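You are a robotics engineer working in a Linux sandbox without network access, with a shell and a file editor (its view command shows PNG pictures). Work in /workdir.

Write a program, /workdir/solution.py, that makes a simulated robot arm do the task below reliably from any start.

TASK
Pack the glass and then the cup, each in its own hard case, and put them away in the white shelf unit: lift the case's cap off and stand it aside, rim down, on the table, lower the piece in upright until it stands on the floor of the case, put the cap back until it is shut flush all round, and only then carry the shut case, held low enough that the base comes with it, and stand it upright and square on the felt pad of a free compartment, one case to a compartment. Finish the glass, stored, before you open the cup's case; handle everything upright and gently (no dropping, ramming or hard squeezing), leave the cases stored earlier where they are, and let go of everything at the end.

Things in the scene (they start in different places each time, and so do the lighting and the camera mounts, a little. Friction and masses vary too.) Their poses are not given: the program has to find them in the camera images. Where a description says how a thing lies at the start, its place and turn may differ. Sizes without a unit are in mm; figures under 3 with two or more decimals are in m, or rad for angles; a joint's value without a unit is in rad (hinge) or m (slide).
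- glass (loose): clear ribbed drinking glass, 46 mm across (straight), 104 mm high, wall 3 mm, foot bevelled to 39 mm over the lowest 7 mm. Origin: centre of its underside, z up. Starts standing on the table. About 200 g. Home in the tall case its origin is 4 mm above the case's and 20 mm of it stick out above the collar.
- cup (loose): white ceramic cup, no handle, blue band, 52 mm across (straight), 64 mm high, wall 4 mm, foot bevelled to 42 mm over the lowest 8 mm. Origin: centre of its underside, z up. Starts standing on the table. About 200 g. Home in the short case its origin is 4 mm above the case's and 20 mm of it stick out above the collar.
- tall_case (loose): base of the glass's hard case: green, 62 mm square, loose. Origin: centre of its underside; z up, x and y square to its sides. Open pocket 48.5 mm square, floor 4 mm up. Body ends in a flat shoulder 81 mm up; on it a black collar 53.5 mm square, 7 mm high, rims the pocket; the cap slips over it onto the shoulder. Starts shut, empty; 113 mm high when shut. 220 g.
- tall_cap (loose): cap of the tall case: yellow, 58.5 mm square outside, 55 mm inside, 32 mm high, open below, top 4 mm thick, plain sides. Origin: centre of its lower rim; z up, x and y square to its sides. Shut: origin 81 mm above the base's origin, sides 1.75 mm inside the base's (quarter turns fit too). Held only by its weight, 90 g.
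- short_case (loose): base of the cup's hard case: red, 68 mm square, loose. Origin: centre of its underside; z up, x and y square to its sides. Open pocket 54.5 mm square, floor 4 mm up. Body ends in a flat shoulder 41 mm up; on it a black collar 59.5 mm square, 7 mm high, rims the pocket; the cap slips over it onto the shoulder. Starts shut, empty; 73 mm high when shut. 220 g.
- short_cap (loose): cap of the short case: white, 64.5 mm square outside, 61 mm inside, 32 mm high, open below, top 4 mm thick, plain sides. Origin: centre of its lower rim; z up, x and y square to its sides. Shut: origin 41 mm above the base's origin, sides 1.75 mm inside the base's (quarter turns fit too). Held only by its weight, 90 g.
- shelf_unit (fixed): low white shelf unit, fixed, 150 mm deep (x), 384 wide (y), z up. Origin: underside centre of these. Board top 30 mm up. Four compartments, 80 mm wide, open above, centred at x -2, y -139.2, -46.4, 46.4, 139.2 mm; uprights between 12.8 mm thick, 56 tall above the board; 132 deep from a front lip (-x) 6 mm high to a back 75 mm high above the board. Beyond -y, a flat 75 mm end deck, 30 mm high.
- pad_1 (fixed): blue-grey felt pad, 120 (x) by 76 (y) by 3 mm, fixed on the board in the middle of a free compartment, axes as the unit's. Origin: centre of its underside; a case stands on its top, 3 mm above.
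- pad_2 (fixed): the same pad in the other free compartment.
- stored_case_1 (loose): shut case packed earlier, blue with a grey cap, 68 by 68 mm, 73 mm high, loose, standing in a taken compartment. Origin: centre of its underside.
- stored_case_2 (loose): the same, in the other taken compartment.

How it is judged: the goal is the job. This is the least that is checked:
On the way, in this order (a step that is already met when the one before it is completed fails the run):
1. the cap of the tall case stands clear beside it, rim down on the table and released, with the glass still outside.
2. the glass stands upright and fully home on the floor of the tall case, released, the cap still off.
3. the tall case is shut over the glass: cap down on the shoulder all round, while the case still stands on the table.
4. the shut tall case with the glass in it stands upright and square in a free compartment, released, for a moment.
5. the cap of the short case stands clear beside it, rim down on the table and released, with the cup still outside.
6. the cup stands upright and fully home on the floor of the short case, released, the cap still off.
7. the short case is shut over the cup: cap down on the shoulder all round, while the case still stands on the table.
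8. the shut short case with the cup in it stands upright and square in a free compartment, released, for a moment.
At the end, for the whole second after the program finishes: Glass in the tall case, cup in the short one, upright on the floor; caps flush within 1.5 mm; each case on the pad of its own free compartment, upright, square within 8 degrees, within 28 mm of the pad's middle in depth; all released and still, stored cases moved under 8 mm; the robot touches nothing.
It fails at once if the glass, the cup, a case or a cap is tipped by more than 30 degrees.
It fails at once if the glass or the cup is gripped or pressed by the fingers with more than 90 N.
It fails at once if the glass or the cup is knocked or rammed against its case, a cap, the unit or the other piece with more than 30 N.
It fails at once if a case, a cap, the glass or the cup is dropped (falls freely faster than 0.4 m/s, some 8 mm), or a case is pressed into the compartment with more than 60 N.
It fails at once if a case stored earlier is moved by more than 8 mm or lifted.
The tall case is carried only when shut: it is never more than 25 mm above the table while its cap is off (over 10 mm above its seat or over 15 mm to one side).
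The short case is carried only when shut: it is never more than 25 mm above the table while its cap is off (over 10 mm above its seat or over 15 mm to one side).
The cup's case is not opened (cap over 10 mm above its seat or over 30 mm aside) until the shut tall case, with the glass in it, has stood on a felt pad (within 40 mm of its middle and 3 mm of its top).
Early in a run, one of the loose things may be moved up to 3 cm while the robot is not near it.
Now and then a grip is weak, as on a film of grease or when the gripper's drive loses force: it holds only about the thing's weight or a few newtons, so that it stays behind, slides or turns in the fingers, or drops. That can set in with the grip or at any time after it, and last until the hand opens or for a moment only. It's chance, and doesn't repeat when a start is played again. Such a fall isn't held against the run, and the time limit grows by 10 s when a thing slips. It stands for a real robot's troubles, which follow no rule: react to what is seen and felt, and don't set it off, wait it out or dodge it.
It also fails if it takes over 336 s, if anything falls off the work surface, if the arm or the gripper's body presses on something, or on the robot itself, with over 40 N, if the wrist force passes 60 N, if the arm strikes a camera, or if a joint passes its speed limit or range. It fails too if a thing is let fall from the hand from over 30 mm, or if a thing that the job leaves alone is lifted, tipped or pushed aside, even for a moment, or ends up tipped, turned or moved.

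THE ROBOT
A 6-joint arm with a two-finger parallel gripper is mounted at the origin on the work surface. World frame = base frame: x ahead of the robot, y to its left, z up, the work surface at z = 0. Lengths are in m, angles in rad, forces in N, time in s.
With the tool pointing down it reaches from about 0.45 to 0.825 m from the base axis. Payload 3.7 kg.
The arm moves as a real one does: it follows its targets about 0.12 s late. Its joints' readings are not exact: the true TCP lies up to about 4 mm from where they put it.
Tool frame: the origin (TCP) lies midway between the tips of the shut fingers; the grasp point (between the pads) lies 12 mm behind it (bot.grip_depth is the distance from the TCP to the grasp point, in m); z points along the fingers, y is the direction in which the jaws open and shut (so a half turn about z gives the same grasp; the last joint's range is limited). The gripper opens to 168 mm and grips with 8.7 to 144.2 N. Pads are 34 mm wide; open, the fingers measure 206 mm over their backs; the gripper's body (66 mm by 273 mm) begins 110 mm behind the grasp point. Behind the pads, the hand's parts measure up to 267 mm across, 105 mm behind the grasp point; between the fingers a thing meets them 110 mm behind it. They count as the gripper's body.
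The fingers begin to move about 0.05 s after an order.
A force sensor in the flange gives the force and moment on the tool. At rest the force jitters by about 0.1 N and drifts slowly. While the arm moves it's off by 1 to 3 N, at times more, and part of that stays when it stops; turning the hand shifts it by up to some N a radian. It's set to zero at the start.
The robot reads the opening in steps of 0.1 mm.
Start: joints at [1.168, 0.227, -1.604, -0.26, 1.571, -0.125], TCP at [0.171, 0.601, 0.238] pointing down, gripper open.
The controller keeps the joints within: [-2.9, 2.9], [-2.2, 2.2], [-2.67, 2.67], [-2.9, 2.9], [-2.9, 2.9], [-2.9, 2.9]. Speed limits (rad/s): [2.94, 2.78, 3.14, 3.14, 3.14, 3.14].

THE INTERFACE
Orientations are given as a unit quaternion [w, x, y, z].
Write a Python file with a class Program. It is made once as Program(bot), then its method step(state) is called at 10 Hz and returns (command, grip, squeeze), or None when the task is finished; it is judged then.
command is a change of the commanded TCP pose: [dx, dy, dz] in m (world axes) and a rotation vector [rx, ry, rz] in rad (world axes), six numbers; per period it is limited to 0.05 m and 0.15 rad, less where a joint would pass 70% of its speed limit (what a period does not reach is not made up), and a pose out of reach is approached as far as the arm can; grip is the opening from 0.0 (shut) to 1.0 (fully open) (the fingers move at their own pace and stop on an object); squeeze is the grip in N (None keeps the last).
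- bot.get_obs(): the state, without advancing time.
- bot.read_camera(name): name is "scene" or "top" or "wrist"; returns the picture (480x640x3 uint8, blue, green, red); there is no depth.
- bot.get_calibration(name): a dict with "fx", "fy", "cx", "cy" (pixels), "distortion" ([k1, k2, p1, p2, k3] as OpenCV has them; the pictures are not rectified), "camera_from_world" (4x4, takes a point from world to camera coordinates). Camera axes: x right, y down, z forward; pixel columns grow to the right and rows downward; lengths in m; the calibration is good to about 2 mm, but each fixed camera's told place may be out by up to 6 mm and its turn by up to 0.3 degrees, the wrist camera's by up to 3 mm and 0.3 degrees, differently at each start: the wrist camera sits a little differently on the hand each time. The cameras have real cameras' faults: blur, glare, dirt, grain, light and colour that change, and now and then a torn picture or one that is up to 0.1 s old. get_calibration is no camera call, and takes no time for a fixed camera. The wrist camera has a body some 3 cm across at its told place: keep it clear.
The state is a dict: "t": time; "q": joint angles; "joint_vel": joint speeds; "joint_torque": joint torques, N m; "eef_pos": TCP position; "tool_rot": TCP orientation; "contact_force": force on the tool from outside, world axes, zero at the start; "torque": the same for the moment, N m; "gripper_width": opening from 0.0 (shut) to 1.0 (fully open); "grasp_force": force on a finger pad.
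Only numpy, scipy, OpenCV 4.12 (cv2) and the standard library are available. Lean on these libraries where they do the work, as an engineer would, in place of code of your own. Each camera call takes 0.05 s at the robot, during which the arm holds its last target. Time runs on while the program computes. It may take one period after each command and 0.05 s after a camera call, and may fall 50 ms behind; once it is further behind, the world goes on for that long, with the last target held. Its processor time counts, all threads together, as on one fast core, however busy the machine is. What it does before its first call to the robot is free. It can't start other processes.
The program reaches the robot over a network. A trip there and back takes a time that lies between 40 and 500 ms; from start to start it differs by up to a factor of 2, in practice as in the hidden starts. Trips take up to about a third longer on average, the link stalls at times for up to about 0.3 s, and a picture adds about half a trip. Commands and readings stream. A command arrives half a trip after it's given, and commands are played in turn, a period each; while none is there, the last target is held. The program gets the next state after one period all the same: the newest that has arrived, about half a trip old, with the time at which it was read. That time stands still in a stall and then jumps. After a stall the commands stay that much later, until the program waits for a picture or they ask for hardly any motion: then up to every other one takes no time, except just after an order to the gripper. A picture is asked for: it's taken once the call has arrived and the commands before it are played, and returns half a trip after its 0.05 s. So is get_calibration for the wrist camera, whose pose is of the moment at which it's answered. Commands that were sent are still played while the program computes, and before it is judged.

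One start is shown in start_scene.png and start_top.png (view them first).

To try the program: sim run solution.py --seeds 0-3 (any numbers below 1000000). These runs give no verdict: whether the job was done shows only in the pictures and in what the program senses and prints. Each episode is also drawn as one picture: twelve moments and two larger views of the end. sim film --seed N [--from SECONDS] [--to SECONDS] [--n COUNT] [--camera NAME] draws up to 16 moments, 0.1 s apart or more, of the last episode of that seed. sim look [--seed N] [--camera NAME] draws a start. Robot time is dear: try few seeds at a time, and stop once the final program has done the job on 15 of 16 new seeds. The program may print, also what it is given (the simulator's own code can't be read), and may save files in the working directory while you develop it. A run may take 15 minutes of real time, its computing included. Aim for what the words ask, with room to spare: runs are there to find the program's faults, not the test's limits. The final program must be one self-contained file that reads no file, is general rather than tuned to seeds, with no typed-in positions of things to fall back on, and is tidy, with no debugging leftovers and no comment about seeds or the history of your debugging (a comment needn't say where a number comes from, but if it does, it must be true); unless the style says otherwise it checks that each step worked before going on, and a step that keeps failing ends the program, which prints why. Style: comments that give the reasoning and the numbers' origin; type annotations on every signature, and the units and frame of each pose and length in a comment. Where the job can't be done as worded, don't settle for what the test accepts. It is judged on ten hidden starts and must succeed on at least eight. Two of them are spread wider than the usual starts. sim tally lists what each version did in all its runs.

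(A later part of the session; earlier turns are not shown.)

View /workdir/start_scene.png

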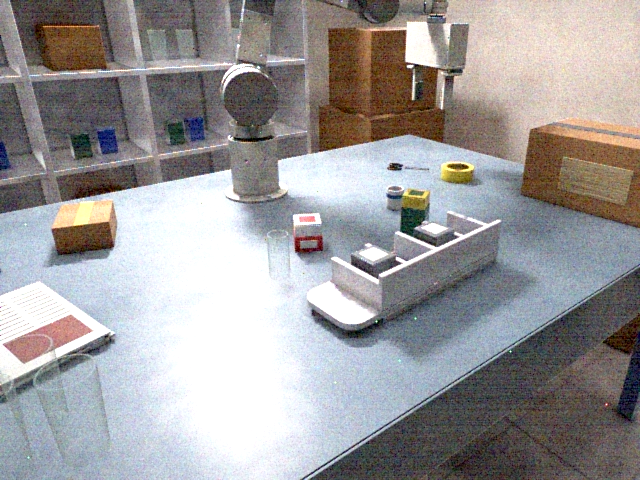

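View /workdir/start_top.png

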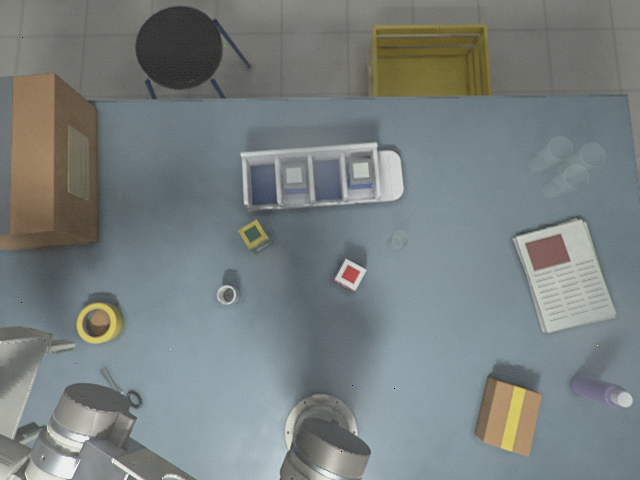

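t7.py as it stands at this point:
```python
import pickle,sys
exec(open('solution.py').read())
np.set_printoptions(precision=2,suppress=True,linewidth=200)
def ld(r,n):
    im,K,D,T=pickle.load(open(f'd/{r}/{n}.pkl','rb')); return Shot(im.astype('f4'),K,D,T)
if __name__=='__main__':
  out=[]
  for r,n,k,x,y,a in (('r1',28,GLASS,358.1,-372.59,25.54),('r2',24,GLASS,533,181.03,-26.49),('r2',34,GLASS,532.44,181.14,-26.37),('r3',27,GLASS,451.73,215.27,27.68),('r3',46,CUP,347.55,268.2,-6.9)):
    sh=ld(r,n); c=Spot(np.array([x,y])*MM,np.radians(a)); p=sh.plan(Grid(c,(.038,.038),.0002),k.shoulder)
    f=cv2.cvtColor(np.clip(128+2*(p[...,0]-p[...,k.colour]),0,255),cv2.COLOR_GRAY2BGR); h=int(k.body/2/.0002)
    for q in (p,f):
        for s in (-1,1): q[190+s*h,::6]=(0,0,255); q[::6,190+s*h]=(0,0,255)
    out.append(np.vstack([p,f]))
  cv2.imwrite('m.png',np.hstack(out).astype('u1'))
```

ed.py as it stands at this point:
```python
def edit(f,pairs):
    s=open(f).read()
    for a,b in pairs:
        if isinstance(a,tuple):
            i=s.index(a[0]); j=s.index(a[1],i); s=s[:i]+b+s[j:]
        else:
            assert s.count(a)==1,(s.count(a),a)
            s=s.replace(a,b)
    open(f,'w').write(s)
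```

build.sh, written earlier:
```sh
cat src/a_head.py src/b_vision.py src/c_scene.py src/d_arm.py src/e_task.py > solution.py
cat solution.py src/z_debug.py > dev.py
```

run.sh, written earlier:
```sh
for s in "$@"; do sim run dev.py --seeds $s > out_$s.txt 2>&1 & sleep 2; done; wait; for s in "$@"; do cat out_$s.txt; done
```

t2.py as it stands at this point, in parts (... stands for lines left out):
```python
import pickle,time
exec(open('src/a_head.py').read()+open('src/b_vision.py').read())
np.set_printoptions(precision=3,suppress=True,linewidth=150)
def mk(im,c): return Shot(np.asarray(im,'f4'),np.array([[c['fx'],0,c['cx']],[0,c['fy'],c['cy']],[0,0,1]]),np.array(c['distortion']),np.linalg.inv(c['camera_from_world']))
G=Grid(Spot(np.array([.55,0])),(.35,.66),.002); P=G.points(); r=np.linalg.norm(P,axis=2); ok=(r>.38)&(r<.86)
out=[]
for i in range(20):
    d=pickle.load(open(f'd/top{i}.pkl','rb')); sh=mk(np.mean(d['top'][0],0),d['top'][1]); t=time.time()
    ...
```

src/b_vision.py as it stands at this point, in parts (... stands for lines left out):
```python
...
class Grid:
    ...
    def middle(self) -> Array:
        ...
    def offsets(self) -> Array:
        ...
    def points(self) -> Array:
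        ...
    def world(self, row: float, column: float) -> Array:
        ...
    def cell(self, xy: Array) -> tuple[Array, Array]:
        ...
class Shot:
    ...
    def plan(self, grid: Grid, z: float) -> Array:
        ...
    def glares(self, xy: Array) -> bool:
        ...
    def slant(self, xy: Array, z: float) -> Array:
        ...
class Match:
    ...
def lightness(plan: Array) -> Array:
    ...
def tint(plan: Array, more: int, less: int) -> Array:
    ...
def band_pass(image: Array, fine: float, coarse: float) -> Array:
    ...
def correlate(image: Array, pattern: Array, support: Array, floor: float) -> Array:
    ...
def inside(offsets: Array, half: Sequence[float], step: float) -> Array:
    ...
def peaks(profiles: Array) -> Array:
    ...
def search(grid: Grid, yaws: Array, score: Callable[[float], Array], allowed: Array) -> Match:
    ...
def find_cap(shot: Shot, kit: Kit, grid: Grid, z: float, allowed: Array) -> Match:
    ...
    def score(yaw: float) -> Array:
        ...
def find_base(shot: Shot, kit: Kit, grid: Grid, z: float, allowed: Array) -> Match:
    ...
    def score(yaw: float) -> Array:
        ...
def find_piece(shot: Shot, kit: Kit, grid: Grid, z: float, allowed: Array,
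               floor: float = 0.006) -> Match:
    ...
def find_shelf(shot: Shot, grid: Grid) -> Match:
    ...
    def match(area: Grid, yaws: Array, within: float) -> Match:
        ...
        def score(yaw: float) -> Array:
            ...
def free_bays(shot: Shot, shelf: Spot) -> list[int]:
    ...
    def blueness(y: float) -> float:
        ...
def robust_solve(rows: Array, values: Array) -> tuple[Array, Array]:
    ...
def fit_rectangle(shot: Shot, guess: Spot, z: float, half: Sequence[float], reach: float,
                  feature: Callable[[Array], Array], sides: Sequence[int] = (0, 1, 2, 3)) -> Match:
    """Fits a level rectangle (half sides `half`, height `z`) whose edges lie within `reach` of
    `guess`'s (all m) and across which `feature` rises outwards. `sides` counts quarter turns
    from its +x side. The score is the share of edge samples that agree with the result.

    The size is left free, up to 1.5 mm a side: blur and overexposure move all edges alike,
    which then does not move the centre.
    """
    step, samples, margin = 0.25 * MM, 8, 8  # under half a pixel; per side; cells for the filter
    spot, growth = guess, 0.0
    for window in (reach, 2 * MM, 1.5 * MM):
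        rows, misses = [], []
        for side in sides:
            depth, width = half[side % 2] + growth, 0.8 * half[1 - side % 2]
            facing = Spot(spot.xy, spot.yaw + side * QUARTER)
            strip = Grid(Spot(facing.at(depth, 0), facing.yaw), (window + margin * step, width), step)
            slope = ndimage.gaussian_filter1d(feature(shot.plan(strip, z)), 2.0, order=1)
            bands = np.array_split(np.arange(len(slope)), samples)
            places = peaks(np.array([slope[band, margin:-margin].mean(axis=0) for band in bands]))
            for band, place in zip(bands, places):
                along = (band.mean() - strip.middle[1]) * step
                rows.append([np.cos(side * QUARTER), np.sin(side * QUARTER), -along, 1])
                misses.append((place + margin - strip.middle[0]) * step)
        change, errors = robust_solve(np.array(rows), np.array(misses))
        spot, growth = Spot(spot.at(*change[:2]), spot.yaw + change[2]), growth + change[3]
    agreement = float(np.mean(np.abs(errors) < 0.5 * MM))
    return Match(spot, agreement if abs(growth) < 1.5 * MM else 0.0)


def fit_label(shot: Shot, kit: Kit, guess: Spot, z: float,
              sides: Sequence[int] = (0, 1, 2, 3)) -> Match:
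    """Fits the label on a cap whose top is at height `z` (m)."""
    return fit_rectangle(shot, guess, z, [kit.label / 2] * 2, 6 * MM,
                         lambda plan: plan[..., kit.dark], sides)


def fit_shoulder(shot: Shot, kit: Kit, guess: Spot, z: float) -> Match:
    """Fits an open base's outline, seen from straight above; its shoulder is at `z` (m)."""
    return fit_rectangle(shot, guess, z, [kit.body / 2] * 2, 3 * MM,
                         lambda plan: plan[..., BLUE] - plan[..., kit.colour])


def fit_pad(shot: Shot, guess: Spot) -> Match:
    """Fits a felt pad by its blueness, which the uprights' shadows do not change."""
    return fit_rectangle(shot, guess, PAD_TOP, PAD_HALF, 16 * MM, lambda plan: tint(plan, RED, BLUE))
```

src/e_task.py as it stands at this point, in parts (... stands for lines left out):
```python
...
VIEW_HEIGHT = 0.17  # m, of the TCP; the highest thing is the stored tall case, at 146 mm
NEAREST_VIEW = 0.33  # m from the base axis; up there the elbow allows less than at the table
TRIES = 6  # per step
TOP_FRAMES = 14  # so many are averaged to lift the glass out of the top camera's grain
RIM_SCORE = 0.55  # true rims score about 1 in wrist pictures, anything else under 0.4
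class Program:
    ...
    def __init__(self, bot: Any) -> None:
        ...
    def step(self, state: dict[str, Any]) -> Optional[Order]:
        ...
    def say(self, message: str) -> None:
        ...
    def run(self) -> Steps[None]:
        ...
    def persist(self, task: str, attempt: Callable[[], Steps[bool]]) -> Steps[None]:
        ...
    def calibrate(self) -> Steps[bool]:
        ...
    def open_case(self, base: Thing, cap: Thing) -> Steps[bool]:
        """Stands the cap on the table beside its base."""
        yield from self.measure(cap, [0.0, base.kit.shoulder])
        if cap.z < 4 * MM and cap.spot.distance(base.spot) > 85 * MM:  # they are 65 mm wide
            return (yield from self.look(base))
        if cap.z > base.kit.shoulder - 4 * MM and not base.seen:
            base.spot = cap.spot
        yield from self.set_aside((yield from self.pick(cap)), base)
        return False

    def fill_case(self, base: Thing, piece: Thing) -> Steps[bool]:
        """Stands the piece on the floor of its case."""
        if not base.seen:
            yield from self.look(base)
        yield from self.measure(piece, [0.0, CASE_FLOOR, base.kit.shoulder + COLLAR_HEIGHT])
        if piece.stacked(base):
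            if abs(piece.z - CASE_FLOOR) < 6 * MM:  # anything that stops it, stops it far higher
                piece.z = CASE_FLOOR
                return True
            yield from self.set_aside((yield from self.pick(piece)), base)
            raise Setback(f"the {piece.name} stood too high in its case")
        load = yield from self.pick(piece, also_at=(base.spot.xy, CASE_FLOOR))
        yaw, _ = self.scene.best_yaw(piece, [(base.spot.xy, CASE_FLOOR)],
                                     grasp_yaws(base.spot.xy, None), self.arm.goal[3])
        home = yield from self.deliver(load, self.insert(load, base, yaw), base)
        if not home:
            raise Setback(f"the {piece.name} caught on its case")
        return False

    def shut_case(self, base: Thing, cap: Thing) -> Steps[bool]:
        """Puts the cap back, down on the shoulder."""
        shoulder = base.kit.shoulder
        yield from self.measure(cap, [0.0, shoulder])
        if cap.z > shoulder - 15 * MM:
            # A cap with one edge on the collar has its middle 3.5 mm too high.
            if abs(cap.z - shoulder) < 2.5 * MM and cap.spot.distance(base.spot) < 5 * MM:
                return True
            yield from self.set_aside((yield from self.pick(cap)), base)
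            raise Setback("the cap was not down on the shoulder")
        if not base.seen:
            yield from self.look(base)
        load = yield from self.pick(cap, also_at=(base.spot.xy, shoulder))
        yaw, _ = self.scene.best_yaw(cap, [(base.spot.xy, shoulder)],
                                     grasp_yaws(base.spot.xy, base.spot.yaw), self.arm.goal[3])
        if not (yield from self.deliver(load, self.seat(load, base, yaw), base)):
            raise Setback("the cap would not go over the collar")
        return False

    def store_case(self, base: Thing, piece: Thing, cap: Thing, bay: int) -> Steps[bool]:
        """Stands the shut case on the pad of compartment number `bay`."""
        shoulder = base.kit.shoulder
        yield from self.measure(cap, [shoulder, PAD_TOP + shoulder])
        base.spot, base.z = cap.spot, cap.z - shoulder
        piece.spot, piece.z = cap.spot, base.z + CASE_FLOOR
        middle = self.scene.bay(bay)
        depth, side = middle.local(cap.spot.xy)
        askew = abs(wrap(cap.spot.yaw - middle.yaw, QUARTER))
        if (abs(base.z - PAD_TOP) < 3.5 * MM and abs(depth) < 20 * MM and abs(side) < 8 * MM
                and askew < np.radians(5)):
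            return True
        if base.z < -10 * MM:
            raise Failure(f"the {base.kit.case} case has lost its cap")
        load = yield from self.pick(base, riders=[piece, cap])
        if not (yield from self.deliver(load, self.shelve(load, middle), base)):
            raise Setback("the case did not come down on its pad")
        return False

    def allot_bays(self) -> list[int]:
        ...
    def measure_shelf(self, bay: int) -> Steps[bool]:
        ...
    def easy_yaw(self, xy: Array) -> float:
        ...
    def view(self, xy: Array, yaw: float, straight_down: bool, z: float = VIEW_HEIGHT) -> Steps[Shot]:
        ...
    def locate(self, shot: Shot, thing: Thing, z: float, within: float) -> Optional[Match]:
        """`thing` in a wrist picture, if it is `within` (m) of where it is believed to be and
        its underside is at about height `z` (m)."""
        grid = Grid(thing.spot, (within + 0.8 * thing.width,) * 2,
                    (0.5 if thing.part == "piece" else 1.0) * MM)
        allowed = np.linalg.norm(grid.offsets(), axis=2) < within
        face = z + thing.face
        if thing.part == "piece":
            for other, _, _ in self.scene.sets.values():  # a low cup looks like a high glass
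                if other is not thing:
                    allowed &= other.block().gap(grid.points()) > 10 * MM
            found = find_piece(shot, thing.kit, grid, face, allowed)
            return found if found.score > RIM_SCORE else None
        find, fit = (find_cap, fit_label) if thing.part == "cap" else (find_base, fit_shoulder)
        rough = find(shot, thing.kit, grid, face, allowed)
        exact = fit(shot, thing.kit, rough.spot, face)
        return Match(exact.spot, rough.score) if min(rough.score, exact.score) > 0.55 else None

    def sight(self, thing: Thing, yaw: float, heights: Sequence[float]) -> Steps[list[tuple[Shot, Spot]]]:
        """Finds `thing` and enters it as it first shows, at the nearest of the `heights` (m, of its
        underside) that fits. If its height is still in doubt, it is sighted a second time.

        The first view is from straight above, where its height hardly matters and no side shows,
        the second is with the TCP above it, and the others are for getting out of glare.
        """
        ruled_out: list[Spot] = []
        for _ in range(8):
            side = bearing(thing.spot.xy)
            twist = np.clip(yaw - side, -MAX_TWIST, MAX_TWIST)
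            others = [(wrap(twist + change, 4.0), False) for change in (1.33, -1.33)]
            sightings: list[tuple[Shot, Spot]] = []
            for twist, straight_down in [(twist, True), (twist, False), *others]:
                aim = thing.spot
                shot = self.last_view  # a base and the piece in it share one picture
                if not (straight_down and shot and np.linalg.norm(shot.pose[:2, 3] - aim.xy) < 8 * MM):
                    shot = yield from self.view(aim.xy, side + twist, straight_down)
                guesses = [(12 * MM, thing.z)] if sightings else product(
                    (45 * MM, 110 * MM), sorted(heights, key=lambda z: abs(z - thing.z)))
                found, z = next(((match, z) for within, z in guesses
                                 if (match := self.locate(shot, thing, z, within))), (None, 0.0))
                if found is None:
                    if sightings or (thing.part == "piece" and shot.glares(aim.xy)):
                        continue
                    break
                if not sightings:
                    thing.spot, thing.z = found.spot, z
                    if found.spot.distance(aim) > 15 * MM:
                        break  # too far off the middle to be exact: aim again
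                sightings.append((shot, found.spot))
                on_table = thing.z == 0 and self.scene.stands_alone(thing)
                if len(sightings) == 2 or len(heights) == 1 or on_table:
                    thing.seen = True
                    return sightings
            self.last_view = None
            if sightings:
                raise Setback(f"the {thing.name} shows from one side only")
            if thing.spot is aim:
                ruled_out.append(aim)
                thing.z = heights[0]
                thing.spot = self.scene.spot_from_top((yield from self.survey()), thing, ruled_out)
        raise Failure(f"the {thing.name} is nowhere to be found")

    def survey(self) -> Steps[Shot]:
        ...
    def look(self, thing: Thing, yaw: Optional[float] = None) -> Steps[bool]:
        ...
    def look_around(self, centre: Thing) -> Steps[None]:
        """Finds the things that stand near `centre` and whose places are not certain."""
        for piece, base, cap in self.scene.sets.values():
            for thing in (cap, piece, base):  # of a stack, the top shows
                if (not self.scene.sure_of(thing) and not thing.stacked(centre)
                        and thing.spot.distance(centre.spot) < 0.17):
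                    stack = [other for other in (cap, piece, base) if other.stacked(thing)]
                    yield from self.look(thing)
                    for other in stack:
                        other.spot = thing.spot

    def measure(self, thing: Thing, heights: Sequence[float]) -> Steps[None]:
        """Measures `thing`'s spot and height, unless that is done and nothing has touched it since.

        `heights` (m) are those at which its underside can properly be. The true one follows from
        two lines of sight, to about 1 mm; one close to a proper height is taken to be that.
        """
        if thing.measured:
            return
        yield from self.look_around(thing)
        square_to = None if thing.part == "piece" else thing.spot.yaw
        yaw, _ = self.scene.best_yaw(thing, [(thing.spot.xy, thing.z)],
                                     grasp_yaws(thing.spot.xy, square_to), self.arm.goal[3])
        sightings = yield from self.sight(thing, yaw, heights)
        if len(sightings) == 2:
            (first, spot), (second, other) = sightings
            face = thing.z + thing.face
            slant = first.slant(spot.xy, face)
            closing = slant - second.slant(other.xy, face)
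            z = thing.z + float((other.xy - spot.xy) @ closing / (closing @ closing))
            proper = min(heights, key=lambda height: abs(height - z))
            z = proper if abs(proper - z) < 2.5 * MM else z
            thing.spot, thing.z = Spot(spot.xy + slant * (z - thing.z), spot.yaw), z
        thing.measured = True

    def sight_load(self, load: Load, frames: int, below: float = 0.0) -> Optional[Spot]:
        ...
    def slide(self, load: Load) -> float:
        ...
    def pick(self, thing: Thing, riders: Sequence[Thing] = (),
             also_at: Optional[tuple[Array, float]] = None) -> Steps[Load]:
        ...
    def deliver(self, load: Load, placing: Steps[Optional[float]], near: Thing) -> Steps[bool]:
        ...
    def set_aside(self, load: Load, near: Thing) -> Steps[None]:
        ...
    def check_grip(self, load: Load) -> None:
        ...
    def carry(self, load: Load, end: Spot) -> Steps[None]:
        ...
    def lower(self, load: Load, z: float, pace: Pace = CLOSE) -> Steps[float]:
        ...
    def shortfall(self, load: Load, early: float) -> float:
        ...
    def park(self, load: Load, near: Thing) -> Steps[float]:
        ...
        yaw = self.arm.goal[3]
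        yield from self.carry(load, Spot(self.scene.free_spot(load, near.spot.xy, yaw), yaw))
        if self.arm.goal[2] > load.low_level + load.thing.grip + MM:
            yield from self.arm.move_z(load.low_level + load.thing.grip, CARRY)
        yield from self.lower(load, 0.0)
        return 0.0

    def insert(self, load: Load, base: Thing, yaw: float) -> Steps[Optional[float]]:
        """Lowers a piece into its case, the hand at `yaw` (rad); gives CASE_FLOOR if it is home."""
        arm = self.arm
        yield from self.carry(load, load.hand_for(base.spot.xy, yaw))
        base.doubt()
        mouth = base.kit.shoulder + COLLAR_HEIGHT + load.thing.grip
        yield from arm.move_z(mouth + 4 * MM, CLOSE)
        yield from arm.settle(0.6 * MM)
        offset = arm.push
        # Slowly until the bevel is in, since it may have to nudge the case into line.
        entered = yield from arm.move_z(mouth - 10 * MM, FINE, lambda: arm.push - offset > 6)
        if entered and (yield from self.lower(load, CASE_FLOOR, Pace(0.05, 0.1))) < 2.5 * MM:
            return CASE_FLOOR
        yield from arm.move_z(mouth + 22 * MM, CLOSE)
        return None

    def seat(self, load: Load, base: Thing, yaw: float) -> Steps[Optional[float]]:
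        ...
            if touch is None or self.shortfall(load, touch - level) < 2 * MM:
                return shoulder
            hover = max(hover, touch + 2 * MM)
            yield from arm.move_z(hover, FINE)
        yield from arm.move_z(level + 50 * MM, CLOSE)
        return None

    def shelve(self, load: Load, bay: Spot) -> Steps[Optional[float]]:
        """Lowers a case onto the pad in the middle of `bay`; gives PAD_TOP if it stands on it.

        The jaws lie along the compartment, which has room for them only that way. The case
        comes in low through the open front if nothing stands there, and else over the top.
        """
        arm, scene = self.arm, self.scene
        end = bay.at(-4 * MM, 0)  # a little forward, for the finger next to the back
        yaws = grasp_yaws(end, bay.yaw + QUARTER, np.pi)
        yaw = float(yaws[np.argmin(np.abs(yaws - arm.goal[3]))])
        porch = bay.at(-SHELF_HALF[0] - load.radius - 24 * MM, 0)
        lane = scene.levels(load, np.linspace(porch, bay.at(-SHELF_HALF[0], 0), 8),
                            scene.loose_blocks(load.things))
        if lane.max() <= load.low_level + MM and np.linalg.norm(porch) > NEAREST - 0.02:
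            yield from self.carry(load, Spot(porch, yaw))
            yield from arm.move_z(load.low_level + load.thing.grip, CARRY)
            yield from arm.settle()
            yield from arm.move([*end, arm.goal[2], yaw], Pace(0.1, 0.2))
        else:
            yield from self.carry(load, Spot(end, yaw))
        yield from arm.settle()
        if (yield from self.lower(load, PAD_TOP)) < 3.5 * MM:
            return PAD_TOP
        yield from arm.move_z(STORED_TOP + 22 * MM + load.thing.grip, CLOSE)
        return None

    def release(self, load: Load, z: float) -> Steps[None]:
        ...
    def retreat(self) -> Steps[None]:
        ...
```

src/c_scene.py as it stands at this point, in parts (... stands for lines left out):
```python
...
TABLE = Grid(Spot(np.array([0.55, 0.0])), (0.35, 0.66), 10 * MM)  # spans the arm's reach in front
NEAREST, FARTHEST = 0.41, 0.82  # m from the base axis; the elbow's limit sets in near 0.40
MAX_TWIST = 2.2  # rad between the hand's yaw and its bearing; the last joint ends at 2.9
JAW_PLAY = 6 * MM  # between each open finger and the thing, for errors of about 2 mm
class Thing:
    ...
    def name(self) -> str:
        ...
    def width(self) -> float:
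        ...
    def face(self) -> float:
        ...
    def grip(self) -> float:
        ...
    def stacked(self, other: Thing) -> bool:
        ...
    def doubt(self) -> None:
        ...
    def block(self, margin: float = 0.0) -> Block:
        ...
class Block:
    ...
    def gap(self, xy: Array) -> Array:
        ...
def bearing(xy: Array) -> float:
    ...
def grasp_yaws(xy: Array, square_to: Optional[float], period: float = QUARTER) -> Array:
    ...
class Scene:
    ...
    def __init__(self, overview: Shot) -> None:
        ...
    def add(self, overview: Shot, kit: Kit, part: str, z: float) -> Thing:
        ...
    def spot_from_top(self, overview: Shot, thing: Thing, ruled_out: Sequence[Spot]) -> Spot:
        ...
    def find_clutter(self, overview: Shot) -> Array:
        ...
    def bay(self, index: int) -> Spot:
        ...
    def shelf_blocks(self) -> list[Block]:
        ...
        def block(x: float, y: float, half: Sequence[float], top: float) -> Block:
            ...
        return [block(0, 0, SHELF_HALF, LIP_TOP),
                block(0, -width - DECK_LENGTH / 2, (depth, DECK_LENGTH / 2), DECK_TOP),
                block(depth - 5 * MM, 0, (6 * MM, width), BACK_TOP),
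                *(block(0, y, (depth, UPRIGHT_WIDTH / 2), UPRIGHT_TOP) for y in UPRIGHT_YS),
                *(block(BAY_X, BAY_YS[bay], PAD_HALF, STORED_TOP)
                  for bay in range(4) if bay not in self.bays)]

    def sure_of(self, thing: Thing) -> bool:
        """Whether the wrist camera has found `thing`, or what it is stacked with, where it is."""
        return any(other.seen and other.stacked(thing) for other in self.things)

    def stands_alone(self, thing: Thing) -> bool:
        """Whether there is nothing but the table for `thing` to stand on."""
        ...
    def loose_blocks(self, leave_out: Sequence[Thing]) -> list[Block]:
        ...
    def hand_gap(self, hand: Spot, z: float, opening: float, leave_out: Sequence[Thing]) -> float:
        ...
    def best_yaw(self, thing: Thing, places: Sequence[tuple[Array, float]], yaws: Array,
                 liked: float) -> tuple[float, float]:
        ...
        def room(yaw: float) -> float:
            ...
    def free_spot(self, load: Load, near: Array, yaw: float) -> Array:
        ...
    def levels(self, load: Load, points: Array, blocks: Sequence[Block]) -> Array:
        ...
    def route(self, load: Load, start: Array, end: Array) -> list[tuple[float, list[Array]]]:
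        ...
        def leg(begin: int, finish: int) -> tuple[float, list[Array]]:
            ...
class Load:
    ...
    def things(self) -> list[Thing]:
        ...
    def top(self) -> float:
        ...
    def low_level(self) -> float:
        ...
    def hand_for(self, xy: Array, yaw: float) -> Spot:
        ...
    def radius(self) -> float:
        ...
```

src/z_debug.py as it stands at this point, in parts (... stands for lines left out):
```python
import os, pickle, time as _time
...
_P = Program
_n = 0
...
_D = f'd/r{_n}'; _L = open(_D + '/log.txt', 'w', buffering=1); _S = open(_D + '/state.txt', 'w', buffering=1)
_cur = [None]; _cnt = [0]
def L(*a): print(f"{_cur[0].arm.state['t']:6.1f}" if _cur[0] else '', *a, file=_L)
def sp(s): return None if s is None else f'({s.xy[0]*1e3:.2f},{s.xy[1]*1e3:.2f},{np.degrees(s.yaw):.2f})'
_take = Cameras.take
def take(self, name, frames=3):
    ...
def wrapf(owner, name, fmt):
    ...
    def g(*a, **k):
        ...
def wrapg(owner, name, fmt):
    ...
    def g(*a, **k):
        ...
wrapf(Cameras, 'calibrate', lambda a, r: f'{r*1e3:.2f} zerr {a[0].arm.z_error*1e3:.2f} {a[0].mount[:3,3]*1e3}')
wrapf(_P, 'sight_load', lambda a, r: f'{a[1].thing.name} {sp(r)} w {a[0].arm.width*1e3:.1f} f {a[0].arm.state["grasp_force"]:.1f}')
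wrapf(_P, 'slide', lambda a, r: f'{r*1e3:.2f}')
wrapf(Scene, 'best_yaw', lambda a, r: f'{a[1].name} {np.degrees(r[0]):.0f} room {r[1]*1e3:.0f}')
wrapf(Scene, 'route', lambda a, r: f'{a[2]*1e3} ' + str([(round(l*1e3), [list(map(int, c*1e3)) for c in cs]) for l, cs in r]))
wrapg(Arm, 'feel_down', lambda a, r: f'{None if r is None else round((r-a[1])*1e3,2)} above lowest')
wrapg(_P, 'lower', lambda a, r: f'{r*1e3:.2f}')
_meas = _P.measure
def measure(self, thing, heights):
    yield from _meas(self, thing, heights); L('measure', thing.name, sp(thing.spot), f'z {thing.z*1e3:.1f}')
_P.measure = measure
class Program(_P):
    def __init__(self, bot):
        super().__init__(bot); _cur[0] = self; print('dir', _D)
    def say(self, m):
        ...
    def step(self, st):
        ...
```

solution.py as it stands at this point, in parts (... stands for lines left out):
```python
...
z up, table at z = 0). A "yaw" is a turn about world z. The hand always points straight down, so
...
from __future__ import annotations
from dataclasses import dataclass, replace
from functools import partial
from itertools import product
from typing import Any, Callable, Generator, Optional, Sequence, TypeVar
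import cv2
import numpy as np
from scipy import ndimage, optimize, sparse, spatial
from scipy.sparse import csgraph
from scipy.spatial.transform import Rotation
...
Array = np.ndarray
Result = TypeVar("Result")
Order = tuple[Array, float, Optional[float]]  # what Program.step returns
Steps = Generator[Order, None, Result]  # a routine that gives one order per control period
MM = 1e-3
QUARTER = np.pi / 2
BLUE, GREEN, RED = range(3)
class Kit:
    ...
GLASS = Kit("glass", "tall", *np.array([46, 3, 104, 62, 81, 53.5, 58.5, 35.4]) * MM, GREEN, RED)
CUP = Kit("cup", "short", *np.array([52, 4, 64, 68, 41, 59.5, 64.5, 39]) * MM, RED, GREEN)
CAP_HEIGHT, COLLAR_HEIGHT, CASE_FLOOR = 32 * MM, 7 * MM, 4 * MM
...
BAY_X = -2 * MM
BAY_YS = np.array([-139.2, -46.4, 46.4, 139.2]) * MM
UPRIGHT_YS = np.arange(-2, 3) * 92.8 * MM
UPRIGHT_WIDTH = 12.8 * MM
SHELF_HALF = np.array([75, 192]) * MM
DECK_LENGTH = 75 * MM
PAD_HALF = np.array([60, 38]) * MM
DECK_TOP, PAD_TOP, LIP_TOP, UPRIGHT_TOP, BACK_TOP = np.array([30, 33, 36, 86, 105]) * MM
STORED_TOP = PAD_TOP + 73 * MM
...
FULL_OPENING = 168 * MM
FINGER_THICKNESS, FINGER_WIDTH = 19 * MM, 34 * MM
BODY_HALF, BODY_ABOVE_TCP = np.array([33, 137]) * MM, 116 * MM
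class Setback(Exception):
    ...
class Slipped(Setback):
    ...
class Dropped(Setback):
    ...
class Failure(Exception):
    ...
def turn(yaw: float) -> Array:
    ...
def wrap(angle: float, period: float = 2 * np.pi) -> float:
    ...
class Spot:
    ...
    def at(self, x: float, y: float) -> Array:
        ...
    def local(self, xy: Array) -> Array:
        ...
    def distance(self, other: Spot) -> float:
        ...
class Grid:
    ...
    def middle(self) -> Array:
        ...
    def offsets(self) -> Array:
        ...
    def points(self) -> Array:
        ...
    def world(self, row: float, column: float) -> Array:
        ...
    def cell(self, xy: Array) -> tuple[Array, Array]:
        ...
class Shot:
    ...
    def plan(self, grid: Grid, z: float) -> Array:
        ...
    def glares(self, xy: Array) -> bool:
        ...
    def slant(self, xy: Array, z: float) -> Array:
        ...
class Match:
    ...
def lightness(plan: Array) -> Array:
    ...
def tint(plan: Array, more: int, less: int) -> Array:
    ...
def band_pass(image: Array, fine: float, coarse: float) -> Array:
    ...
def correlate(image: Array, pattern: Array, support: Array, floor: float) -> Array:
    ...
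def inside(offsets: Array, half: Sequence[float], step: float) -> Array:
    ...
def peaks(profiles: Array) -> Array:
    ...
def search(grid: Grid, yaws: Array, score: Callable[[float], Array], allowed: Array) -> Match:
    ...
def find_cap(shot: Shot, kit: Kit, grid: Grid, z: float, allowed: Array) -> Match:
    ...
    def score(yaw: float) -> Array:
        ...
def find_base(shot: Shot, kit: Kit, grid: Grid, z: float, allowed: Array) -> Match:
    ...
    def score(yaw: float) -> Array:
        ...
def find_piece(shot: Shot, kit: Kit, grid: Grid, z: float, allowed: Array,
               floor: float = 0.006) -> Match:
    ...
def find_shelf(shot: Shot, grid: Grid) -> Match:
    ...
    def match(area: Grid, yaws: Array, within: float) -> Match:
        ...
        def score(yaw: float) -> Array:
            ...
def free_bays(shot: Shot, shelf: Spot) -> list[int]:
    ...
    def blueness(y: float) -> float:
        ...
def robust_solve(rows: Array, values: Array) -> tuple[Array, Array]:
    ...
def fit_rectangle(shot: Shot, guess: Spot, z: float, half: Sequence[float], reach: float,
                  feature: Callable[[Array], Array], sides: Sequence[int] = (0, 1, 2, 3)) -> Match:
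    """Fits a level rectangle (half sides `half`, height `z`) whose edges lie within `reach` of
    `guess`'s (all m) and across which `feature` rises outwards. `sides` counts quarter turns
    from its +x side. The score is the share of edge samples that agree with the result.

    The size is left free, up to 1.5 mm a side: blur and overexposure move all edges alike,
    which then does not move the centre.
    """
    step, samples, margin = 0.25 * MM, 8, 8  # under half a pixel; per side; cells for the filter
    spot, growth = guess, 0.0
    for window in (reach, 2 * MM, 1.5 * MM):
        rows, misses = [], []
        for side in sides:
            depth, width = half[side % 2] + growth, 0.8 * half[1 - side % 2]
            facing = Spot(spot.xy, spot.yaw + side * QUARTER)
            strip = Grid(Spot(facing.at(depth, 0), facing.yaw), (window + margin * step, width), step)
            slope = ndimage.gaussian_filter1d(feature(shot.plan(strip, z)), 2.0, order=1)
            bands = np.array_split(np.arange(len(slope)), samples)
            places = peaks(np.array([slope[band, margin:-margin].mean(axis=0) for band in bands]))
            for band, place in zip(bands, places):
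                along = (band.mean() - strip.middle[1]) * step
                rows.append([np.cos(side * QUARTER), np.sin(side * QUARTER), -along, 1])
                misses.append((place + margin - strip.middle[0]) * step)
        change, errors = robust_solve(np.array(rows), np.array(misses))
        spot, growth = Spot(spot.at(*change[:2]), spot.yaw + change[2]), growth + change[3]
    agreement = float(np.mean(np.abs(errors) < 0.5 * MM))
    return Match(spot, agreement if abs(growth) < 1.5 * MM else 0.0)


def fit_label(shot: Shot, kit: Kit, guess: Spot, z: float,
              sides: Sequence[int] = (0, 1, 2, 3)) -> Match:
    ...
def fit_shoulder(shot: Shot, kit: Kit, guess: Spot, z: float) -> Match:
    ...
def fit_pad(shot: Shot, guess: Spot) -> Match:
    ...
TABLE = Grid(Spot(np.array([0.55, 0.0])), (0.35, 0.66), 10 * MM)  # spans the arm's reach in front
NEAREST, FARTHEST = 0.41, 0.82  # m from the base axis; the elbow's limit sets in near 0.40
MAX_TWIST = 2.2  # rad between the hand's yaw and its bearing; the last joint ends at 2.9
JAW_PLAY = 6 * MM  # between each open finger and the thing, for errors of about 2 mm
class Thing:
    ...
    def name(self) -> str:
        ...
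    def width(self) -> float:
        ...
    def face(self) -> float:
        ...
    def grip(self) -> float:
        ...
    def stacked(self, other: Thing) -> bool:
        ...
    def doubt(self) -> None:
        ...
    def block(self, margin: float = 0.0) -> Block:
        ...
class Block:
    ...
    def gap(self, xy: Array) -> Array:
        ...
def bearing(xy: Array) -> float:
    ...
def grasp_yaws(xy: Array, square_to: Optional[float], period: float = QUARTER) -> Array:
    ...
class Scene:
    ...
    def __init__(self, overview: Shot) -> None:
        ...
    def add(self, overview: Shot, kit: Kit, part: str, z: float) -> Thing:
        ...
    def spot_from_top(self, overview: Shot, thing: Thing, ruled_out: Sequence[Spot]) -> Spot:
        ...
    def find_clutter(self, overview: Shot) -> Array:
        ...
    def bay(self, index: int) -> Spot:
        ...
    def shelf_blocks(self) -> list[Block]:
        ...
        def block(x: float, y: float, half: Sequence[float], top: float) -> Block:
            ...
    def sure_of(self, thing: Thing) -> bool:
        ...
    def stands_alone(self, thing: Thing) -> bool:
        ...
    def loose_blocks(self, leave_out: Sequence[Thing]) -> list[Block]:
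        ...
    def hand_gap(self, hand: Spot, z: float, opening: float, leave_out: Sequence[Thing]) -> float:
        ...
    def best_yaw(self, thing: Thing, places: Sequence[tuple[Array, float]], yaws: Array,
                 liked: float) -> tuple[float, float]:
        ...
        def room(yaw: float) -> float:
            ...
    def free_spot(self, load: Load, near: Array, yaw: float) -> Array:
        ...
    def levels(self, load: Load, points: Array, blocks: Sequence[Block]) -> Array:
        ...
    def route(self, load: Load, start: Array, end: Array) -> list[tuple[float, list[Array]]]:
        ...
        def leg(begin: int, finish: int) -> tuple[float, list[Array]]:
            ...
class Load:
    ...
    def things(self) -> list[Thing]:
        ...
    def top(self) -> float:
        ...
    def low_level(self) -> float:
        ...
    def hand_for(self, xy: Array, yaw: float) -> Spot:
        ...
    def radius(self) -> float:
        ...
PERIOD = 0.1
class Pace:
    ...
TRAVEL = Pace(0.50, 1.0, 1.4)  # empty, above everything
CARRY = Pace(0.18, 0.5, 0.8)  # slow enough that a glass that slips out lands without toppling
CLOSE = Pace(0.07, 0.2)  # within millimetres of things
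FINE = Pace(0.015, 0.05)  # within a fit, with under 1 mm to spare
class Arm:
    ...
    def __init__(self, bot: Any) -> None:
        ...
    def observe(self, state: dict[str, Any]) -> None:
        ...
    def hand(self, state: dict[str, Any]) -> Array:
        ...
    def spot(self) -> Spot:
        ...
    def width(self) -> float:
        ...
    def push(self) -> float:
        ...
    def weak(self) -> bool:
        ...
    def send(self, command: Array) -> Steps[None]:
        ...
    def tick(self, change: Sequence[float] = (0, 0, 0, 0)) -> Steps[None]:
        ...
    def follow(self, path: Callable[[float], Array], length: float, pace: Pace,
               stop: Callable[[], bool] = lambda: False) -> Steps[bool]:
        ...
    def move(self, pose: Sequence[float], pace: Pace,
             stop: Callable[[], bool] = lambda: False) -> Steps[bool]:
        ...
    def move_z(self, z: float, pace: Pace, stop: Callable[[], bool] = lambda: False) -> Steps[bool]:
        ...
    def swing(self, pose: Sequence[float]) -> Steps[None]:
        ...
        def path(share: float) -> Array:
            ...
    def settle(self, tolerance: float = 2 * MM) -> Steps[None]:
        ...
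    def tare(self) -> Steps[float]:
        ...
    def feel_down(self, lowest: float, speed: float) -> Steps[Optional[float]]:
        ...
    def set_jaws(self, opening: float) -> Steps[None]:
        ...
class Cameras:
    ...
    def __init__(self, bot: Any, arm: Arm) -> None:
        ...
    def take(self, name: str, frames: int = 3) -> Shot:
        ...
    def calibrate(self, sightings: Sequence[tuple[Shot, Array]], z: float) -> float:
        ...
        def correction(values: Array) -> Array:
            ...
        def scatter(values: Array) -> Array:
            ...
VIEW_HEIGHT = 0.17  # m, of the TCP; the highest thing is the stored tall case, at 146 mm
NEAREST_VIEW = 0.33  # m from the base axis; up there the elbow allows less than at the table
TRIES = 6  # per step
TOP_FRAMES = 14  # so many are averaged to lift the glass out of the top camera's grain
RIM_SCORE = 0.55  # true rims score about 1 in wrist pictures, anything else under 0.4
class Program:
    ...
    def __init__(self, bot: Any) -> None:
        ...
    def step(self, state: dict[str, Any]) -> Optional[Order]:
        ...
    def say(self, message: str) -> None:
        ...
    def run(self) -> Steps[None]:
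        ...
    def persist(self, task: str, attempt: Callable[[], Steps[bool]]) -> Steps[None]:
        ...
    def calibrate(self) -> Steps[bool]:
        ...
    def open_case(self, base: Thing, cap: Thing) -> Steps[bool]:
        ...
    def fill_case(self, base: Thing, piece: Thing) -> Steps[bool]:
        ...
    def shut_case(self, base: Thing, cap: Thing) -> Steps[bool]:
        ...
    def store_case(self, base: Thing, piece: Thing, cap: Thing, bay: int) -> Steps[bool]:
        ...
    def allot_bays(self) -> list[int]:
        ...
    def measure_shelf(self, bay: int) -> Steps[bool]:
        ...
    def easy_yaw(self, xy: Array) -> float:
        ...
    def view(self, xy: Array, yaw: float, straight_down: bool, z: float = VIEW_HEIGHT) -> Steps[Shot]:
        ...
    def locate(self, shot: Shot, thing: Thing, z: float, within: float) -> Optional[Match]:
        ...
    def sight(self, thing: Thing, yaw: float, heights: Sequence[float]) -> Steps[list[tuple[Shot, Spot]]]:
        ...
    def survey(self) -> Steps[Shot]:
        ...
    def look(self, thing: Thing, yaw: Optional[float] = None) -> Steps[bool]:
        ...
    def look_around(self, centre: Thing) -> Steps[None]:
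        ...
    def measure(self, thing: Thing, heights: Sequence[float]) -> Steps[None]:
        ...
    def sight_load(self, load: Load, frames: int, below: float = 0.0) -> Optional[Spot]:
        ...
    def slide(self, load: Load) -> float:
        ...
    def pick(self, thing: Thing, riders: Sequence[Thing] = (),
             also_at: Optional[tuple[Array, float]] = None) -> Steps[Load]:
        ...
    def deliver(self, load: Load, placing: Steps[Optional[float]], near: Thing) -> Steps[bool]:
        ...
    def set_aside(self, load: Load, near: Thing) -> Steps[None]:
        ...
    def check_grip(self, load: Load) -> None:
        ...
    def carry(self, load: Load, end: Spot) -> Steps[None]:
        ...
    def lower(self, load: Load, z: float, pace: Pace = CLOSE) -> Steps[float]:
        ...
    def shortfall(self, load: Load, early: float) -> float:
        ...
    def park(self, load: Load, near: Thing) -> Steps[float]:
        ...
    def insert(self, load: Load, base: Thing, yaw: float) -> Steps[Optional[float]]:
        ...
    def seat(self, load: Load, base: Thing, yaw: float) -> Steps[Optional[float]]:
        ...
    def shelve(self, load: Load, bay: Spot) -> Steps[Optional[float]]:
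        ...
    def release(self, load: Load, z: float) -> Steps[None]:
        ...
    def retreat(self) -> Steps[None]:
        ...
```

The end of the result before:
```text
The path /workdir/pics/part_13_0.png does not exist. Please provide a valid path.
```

```bash
cd /workdir; cat > t8.py <<'E'
from t7 import *
src=open('solution.py').read().replace("return Match(spot, agreement if abs(growth) < 1.5 * MM else 0.0)","return Match(spot, (agreement,growth*1e3))"); exec(src)
def dist(p): return -np.linalg.norm(p-p[:,-8:].mean(1,keepdims=True),axis=2)
def sat(p):
    d=-dist(p); m=np.percentile(d[:,:d.shape[1]//2+2],60); return -np.minimum(d,.7*m)
def rel(p):
    o=p[:,-8:].mean(1,keepdims=True); return (p/o).min(2)
for r,n,k,x,y,a in (('r1',17,GLASS,358.1,-372.59,25.54),('r1',28,GLASS,358.1,-372.59,25.54),('r2',22,GLASS,533,181.03,-26.49),('r2',24,GLASS,533,181.03,-26.49),('r2',29,GLASS,532.5,180.93,-26.49),('r2',34,GLASS,532.44,181.14,-26.37),('r3',20,GLASS,451.73,215.27,27.68),('r3',27,GLASS,451.73,215.27,27.68),('r3',46,CUP,347.55,268.2,-6.9),('r3',55,CUP,347.52,268.05,-6.9),('r1',69,CUP,549.54,303.59,-4.36)):
    sh=ld(r,n); c=Spot(np.array([x,y])*MM,np.radians(a)); row=[]
    for ft in (lambda p:p[...,0]-p[...,k.colour],lambda p:p[...,0],dist,rel,lambda p:p[...,k.dark]):
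        m=fit_rectangle(sh,c,k.shoulder,[k.body/2]*2,.0015,ft); row.append(np.r_[c.local(m.spot.xy)*1e3,m.score])
    print(r,n,*row)
E
python3 t8.py; grep sight_load d/r2/log.txt | grep cup
```

View /workdir/pics/part_1_13.png

```text
r1 17 [ 0.02  0.07  1.   -0.68] [-0.6  -0.95  0.75 -0.97] [-0.02 -0.37  0.78 -0.41] [-0.59 -0.97  0.75 -0.97] [-0.63 -1.    0.75 -1.  ]
r1 28 [-0.   -0.    1.   -0.63] [-0.03 -0.47  0.75 -0.42] [-0.03 -0.42  0.75 -0.42] [-0.03 -0.51  0.78 -0.41] [-0.03 -0.5   0.75 -0.41]
r2 22 [-0.08 -0.18  0.88 -0.65] [ 0.22 -0.07  1.   -0.44] [ 0.25 -0.09  1.   -0.46] [ 0.25 -0.06  1.   -0.43] [ 0.25 -0.04  1.   -0.42]
r2 24 [-0.    0.    0.88 -0.89] [ 0.34 -0.25  1.   -0.45] [ 0.36 -0.24  0.97 -0.45] [ 0.39 -0.23  1.   -0.44] [ 0.39 -0.2   0.97 -0.43]
r2 29 [-0.   -0.    0.81 -0.69] [ 0.28  0.03  1.   -0.44] [ 0.33  0.01  1.   -0.45] [ 0.33  0.04  1.   -0.44] [ 0.33  0.07  1.   -0.44]
r2 34 [-0.    0.02  0.81 -0.77] [ 0.35 -0.13  1.   -0.43] [ 0.39 -0.13  1.   -0.44] [ 0.4  -0.13  1.   -0.42] [ 0.4  -0.1   1.   -0.43]
r3 20 [-0.05 -0.18  0.91 -0.4 ] [-0.05 -0.14  1.   -0.67] [-0.05 -0.15  1.   -0.68] [-0.05 -0.23  1.   -0.62] [-0.06 -0.22  1.   -0.61]
r3 27 [-0.    0.    0.81 -0.48] [-0.06 -0.19  1.   -0.66] [-0.05 -0.18  1.   -0.69] [-0.04 -0.26  1.   -0.63] [-0.03 -0.27  1.   -0.63]
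r3 46 [-0.   -0.    0.78 -0.48] [-0.01 -0.07  1.   -0.49] [ 0.02 -0.05  0.75 -0.47] [ 0.04 -0.07  1.   -0.47] [ 0.05 -0.05  1.   -0.47]
r3 55 [-0.    0.    0.94 -0.38] [ 0.04 -0.01  1.   -0.42] [ 0.06  0.    0.75 -0.43] [ 0.08 -0.02  1.   -0.39] [ 0.09 -0.01  1.   -0.4 ]
r1 69 [ 0.    0.    0.97 -0.34] [-0.05  0.27  0.97 -0.77] [ 0.08 -0.25  0.91 -0.37] [-0.04  0.21  1.   -0.72] [-0.05  0.21  1.   -0.73]
 199.8 sight_load cup (0.40,0.00,0.00) w 64.1 f 0.0
 201.8 sight_load cup (0.41,0.03,0.00) w 50.7 f 9.0
 202.8 sight_load cup (0.39,0.01,0.00) w 50.7 f 9.0
 204.4 sight_load cup (0.38,0.00,0.00) w 50.7 f 9.0
```

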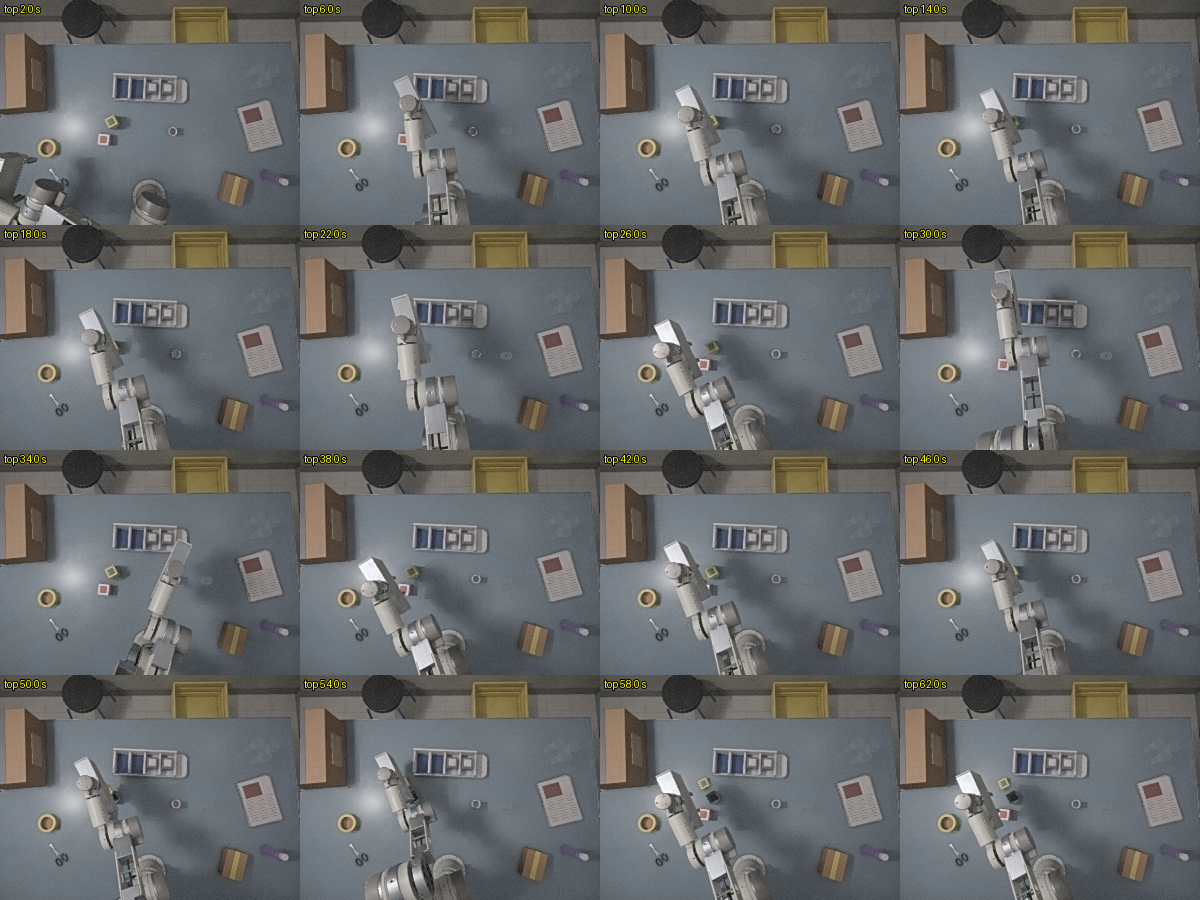

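```bash
cd /workdir; python3 - <<'E'
from ed import edit
edit('src/b_vision.py',[
(('def fit_shoulder(','def fit_pad('),'''def fit_shoulder(shot: Shot, kit: Kit, guess: Spot, z: float) -> Match:
    """Fits an open base's outline, seen from straight above; its shoulder is at `z` (m).

    The edges are rounded. The shaded ones have no colour to speak of, and the lit ones can be as
    bright as the table, so colour and brightness err opposite ways; their mean is taken.
    """
    half = [kit.body / 2] * 2
    colour = fit_rectangle(shot, guess, z, half, 3 * MM,
                           lambda plan: plan[..., BLUE] - plan[..., kit.colour])
    bright = fit_rectangle(shot, colour.spot, z, half, 1.5 * MM, lambda plan: plan[..., kit.dark])
    if bright.score < 0.7 or bright.spot.distance(colour.spot) > 0.8 * MM:  # a highlight misled it
        return colour
    mean = Spot((colour.spot.xy + bright.spot.xy) / 2, (colour.spot.yaw + bright.spot.yaw) / 2)
    return Match(mean, max(colour.score, bright.score))


'''),
("for window in (reach, 2 * MM, 1.5 * MM):","for window in np.minimum(reach, (reach, 2 * MM, 1.5 * MM)):"),
])
edit('src/e_task.py',[
('''            return (yield from self.look(base))
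        if cap.z > base.kit.shoulder - 4 * MM and not base.seen:
            base.spot = cap.spot
''','''            return base.seen or (yield from self.look(base))
'''),
('''        home = yield from self.deliver(load, self.insert(load, base, yaw), base)
        if not home:
''','''        # By 11 mm down, the whole bevel is inside the collar.
        if not (yield from self.deliver(load, self.mate(load, base, yaw, 11 * MM, CASE_FLOOR), base)):
'''),
("self.seat(load, base, yaw), base)","self.mate(load, base, yaw, 4 * MM, shoulder), base)"),
("            if abs(cap.z - shoulder) < 2.5 * MM and cap.spot.distance(base.spot) < 5 * MM:","            if abs(cap.z - shoulder) < 2.5 * MM and cap.stacked(base):"),
('''        yield from self.measure(cap, [shoulder, PAD_TOP + shoulder])
''','''        yield from self.measure(cap, [shoulder, PAD_TOP + shoulder, 0.0])
        if abs(cap.z - shoulder) > 2.5 * MM and not self.scene.over_shelf(cap.spot.xy):
            self.say("the case's fall has jolted its cap off")
            yield from self.persist("shut the case again", partial(self.shut_case, base, cap))
'''),
('''        if base.z < -10 * MM:
            raise Failure(f"the {base.kit.case} case has lost its cap")
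''',''),
("other.block().gap(grid.points()) > 10 * MM","other.block().gap(grid.points()) > (\n                        10 * MM if self.scene.sure_of(other) else 30 * MM)"),
("                    thing.spot, thing.z = found.spot, z\n","                    self.scene.enter(thing, found.spot, z)\n"),
('''                thing.z = heights[0]
                thing.spot = self.scene.spot_from_top((yield from self.survey()), thing, ruled_out)
''','''                overview = yield from self.survey()
                self.scene.enter(thing, self.scene.spot_from_top(overview, thing, ruled_out), thing.z)
'''),
('''                    stack = [other for other in (cap, piece, base) if other.stacked(thing)]
                    yield from self.look(thing)
                    for other in stack:
                        other.spot = thing.spot
''','''                    yield from self.look(thing)
'''),
(("    def insert(","    def shelve("),'''    def mate(self, load: Load, base: Thing, yaw: float, lead: float,
             home: float) -> Steps[Optional[float]]:
        """Lowers a piece into `base`'s collar or a cap over it, the hand at `yaw` (rad), until its
        underside is at height `home` (m); gives that height if it gets there.

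        It feels its way for the first `lead` (m) below the collar's top. The fit leaves 0.75 mm
        a side for a cap and 1.25 for a piece, so if it lands on the collar, the places 0.9 mm
        around are tried. The base is heavy enough to stay put meanwhile.
        """
        arm, grip = self.arm, load.thing.grip
        aim = load.hand_for(base.spot.xy, yaw)
        yield from self.carry(load, aim)
        base.doubt()
        mouth = base.kit.shoulder + COLLAR_HEIGHT + grip  # of the TCP
        hover = mouth + 2.5 * MM
        for x, y in ((0, 0), (1, 0), (-1, 0), (0, 1), (0, -1), (1, 1), (-1, -1), (1, -1), (-1, 1)):
            yield from arm.move([*aim.at(0.9 * MM * x, 0.9 * MM * y), hover, yaw], CLOSE)
            yield from arm.settle(0.3 * MM)
            touch = yield from arm.feel_down(mouth - lead, 5 * MM)
            if touch is None:
                if (yield from self.lower(load, home, Pace(0.05, 0.1))) < 2.5 * MM:
                    return home
                break
            if self.shortfall(load, touch - home - grip) < 2 * MM:  # it had slid down, and is home
                return home
            hover = touch + 2.5 * MM
            yield from arm.move_z(hover, FINE)
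        yield from arm.move_z(mouth + 22 * MM, CLOSE)
        return None

'''),
("            z = proper if abs","            self.raw = z\n            z = proper if abs"),
])
edit('src/c_scene.py',[
("    def sure_of(",'''    def enter(self, thing: Thing, spot: Spot, z: float) -> None:
        """Notes where `thing` has shown, its underside at `z` (m); a shut case goes with its cap."""
        if thing.part == "cap" and z > 0:
            for under in self.sets[thing.kit][:2]:
                if under.stacked(thing) and not under.seen:
                    under.spot = spot
        thing.spot, thing.z = spot, z

    def over_shelf(self, xy: Array) -> bool:
        """Whether world `xy` (m) lies over the shelf unit."""
        return any(block.gap(xy) < 0 for block in self.shelf_blocks())

    def sure_of('''),
])
edit('src/e_task.py',[("            self.raw = z\n","")])
edit('src/z_debug.py',[("_meas = _P.measure",'''_sight = _P.sight
def sight(self, thing, yaw, heights):
    r = yield from _sight(self, thing, yaw, heights)
    if len(r) == 2:
        (f, a), (s, b) = r; face = thing.z + thing.face; c = f.slant(a.xy, face) - s.slant(b.xy, face)
        L('rawz', thing.name, round(1e3 * float((b.xy - a.xy) @ c / (c @ c)), 2))
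    return r
_P.sight = sight
_meas = _P.measure''')])
E
sh build.sh; time sh run.sh 1 9 11 15
```

```text
seed 1: ran (259.25 s, 5.08 s of it while the program computed)
  peaks (forces smoothed over 0.04 s; joint_speed as a share of its limit): {'wrist_N': 9.51, 'joint_speed': 0.52}
  printed:
    dir d/r4
      41.0 s  setback in 'measure the shelf unit': the felt pad does not show where it should
     183.2 s  setback in 'put the cup in': the cup slipped: it has moved in the fingers
     194.7 s  setback in 'put the cup in': the cup slipped: it has moved in the fingers
     257.3 s  both cases are packed and stored
seed 1 drawn, picture: /workdir/pics/film_30_1.png
1 run
seed 9: ran (228.3 s, 5.44 s of it while the program computed)
  peaks (forces smoothed over 0.04 s; joint_speed as a share of its limit): {'wrist_N': 15.27, 'joint_speed': 0.48}
  printed:
    dir d/r5
      96.6 s  setback in 'shut the tall case': the tall case's cap was lost: it slid out of the fingers
     105.8 s  setback in 'shut the tall case': the tall case's cap was lost: it slid out of the fingers
     226.6 s  both cases are packed and stored
seed 9 drawn, picture: /workdir/pics/film_31_9.png
1 run
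seed 11: ran (204.87 s, 4.8 s of it while the program computed)
  peaks (forces smoothed over 0.04 s; joint_speed as a share of its limit): {'wrist_N': 15.08, 'joint_speed': 0.48}
  printed:
    dir d/r6
     203.0 s  both cases are packed and stored
seed 11 drawn, picture: /workdir/pics/film_32_11.png
1 run
seed 15: ran (240.64 s, 5.35 s of it while the program computed)
  peaks (forces smoothed over 0.04 s; joint_speed as a share of its limit): {'wrist_N': 18.38, 'joint_speed': 0.49}
  printed:
    dir d/r7
      65.5 s  setback in 'put the glass in': the glass was lost: it slid out of the fingers
     140.7 s  setback in 'open the short case': the grip on the short case's cap is not sound (64.6 mm wide, 1.9 N)
     194.9 s  setback in 'shut the short case': the short case's cap slipped: it has moved in the fingers
     238.8 s  both cases are packed and stored
seed 15 drawn, picture: /workdir/pics/film_33_15.png
1 run

real	6m2.428s
user	0m0.162s
sys	0m0.044s
```

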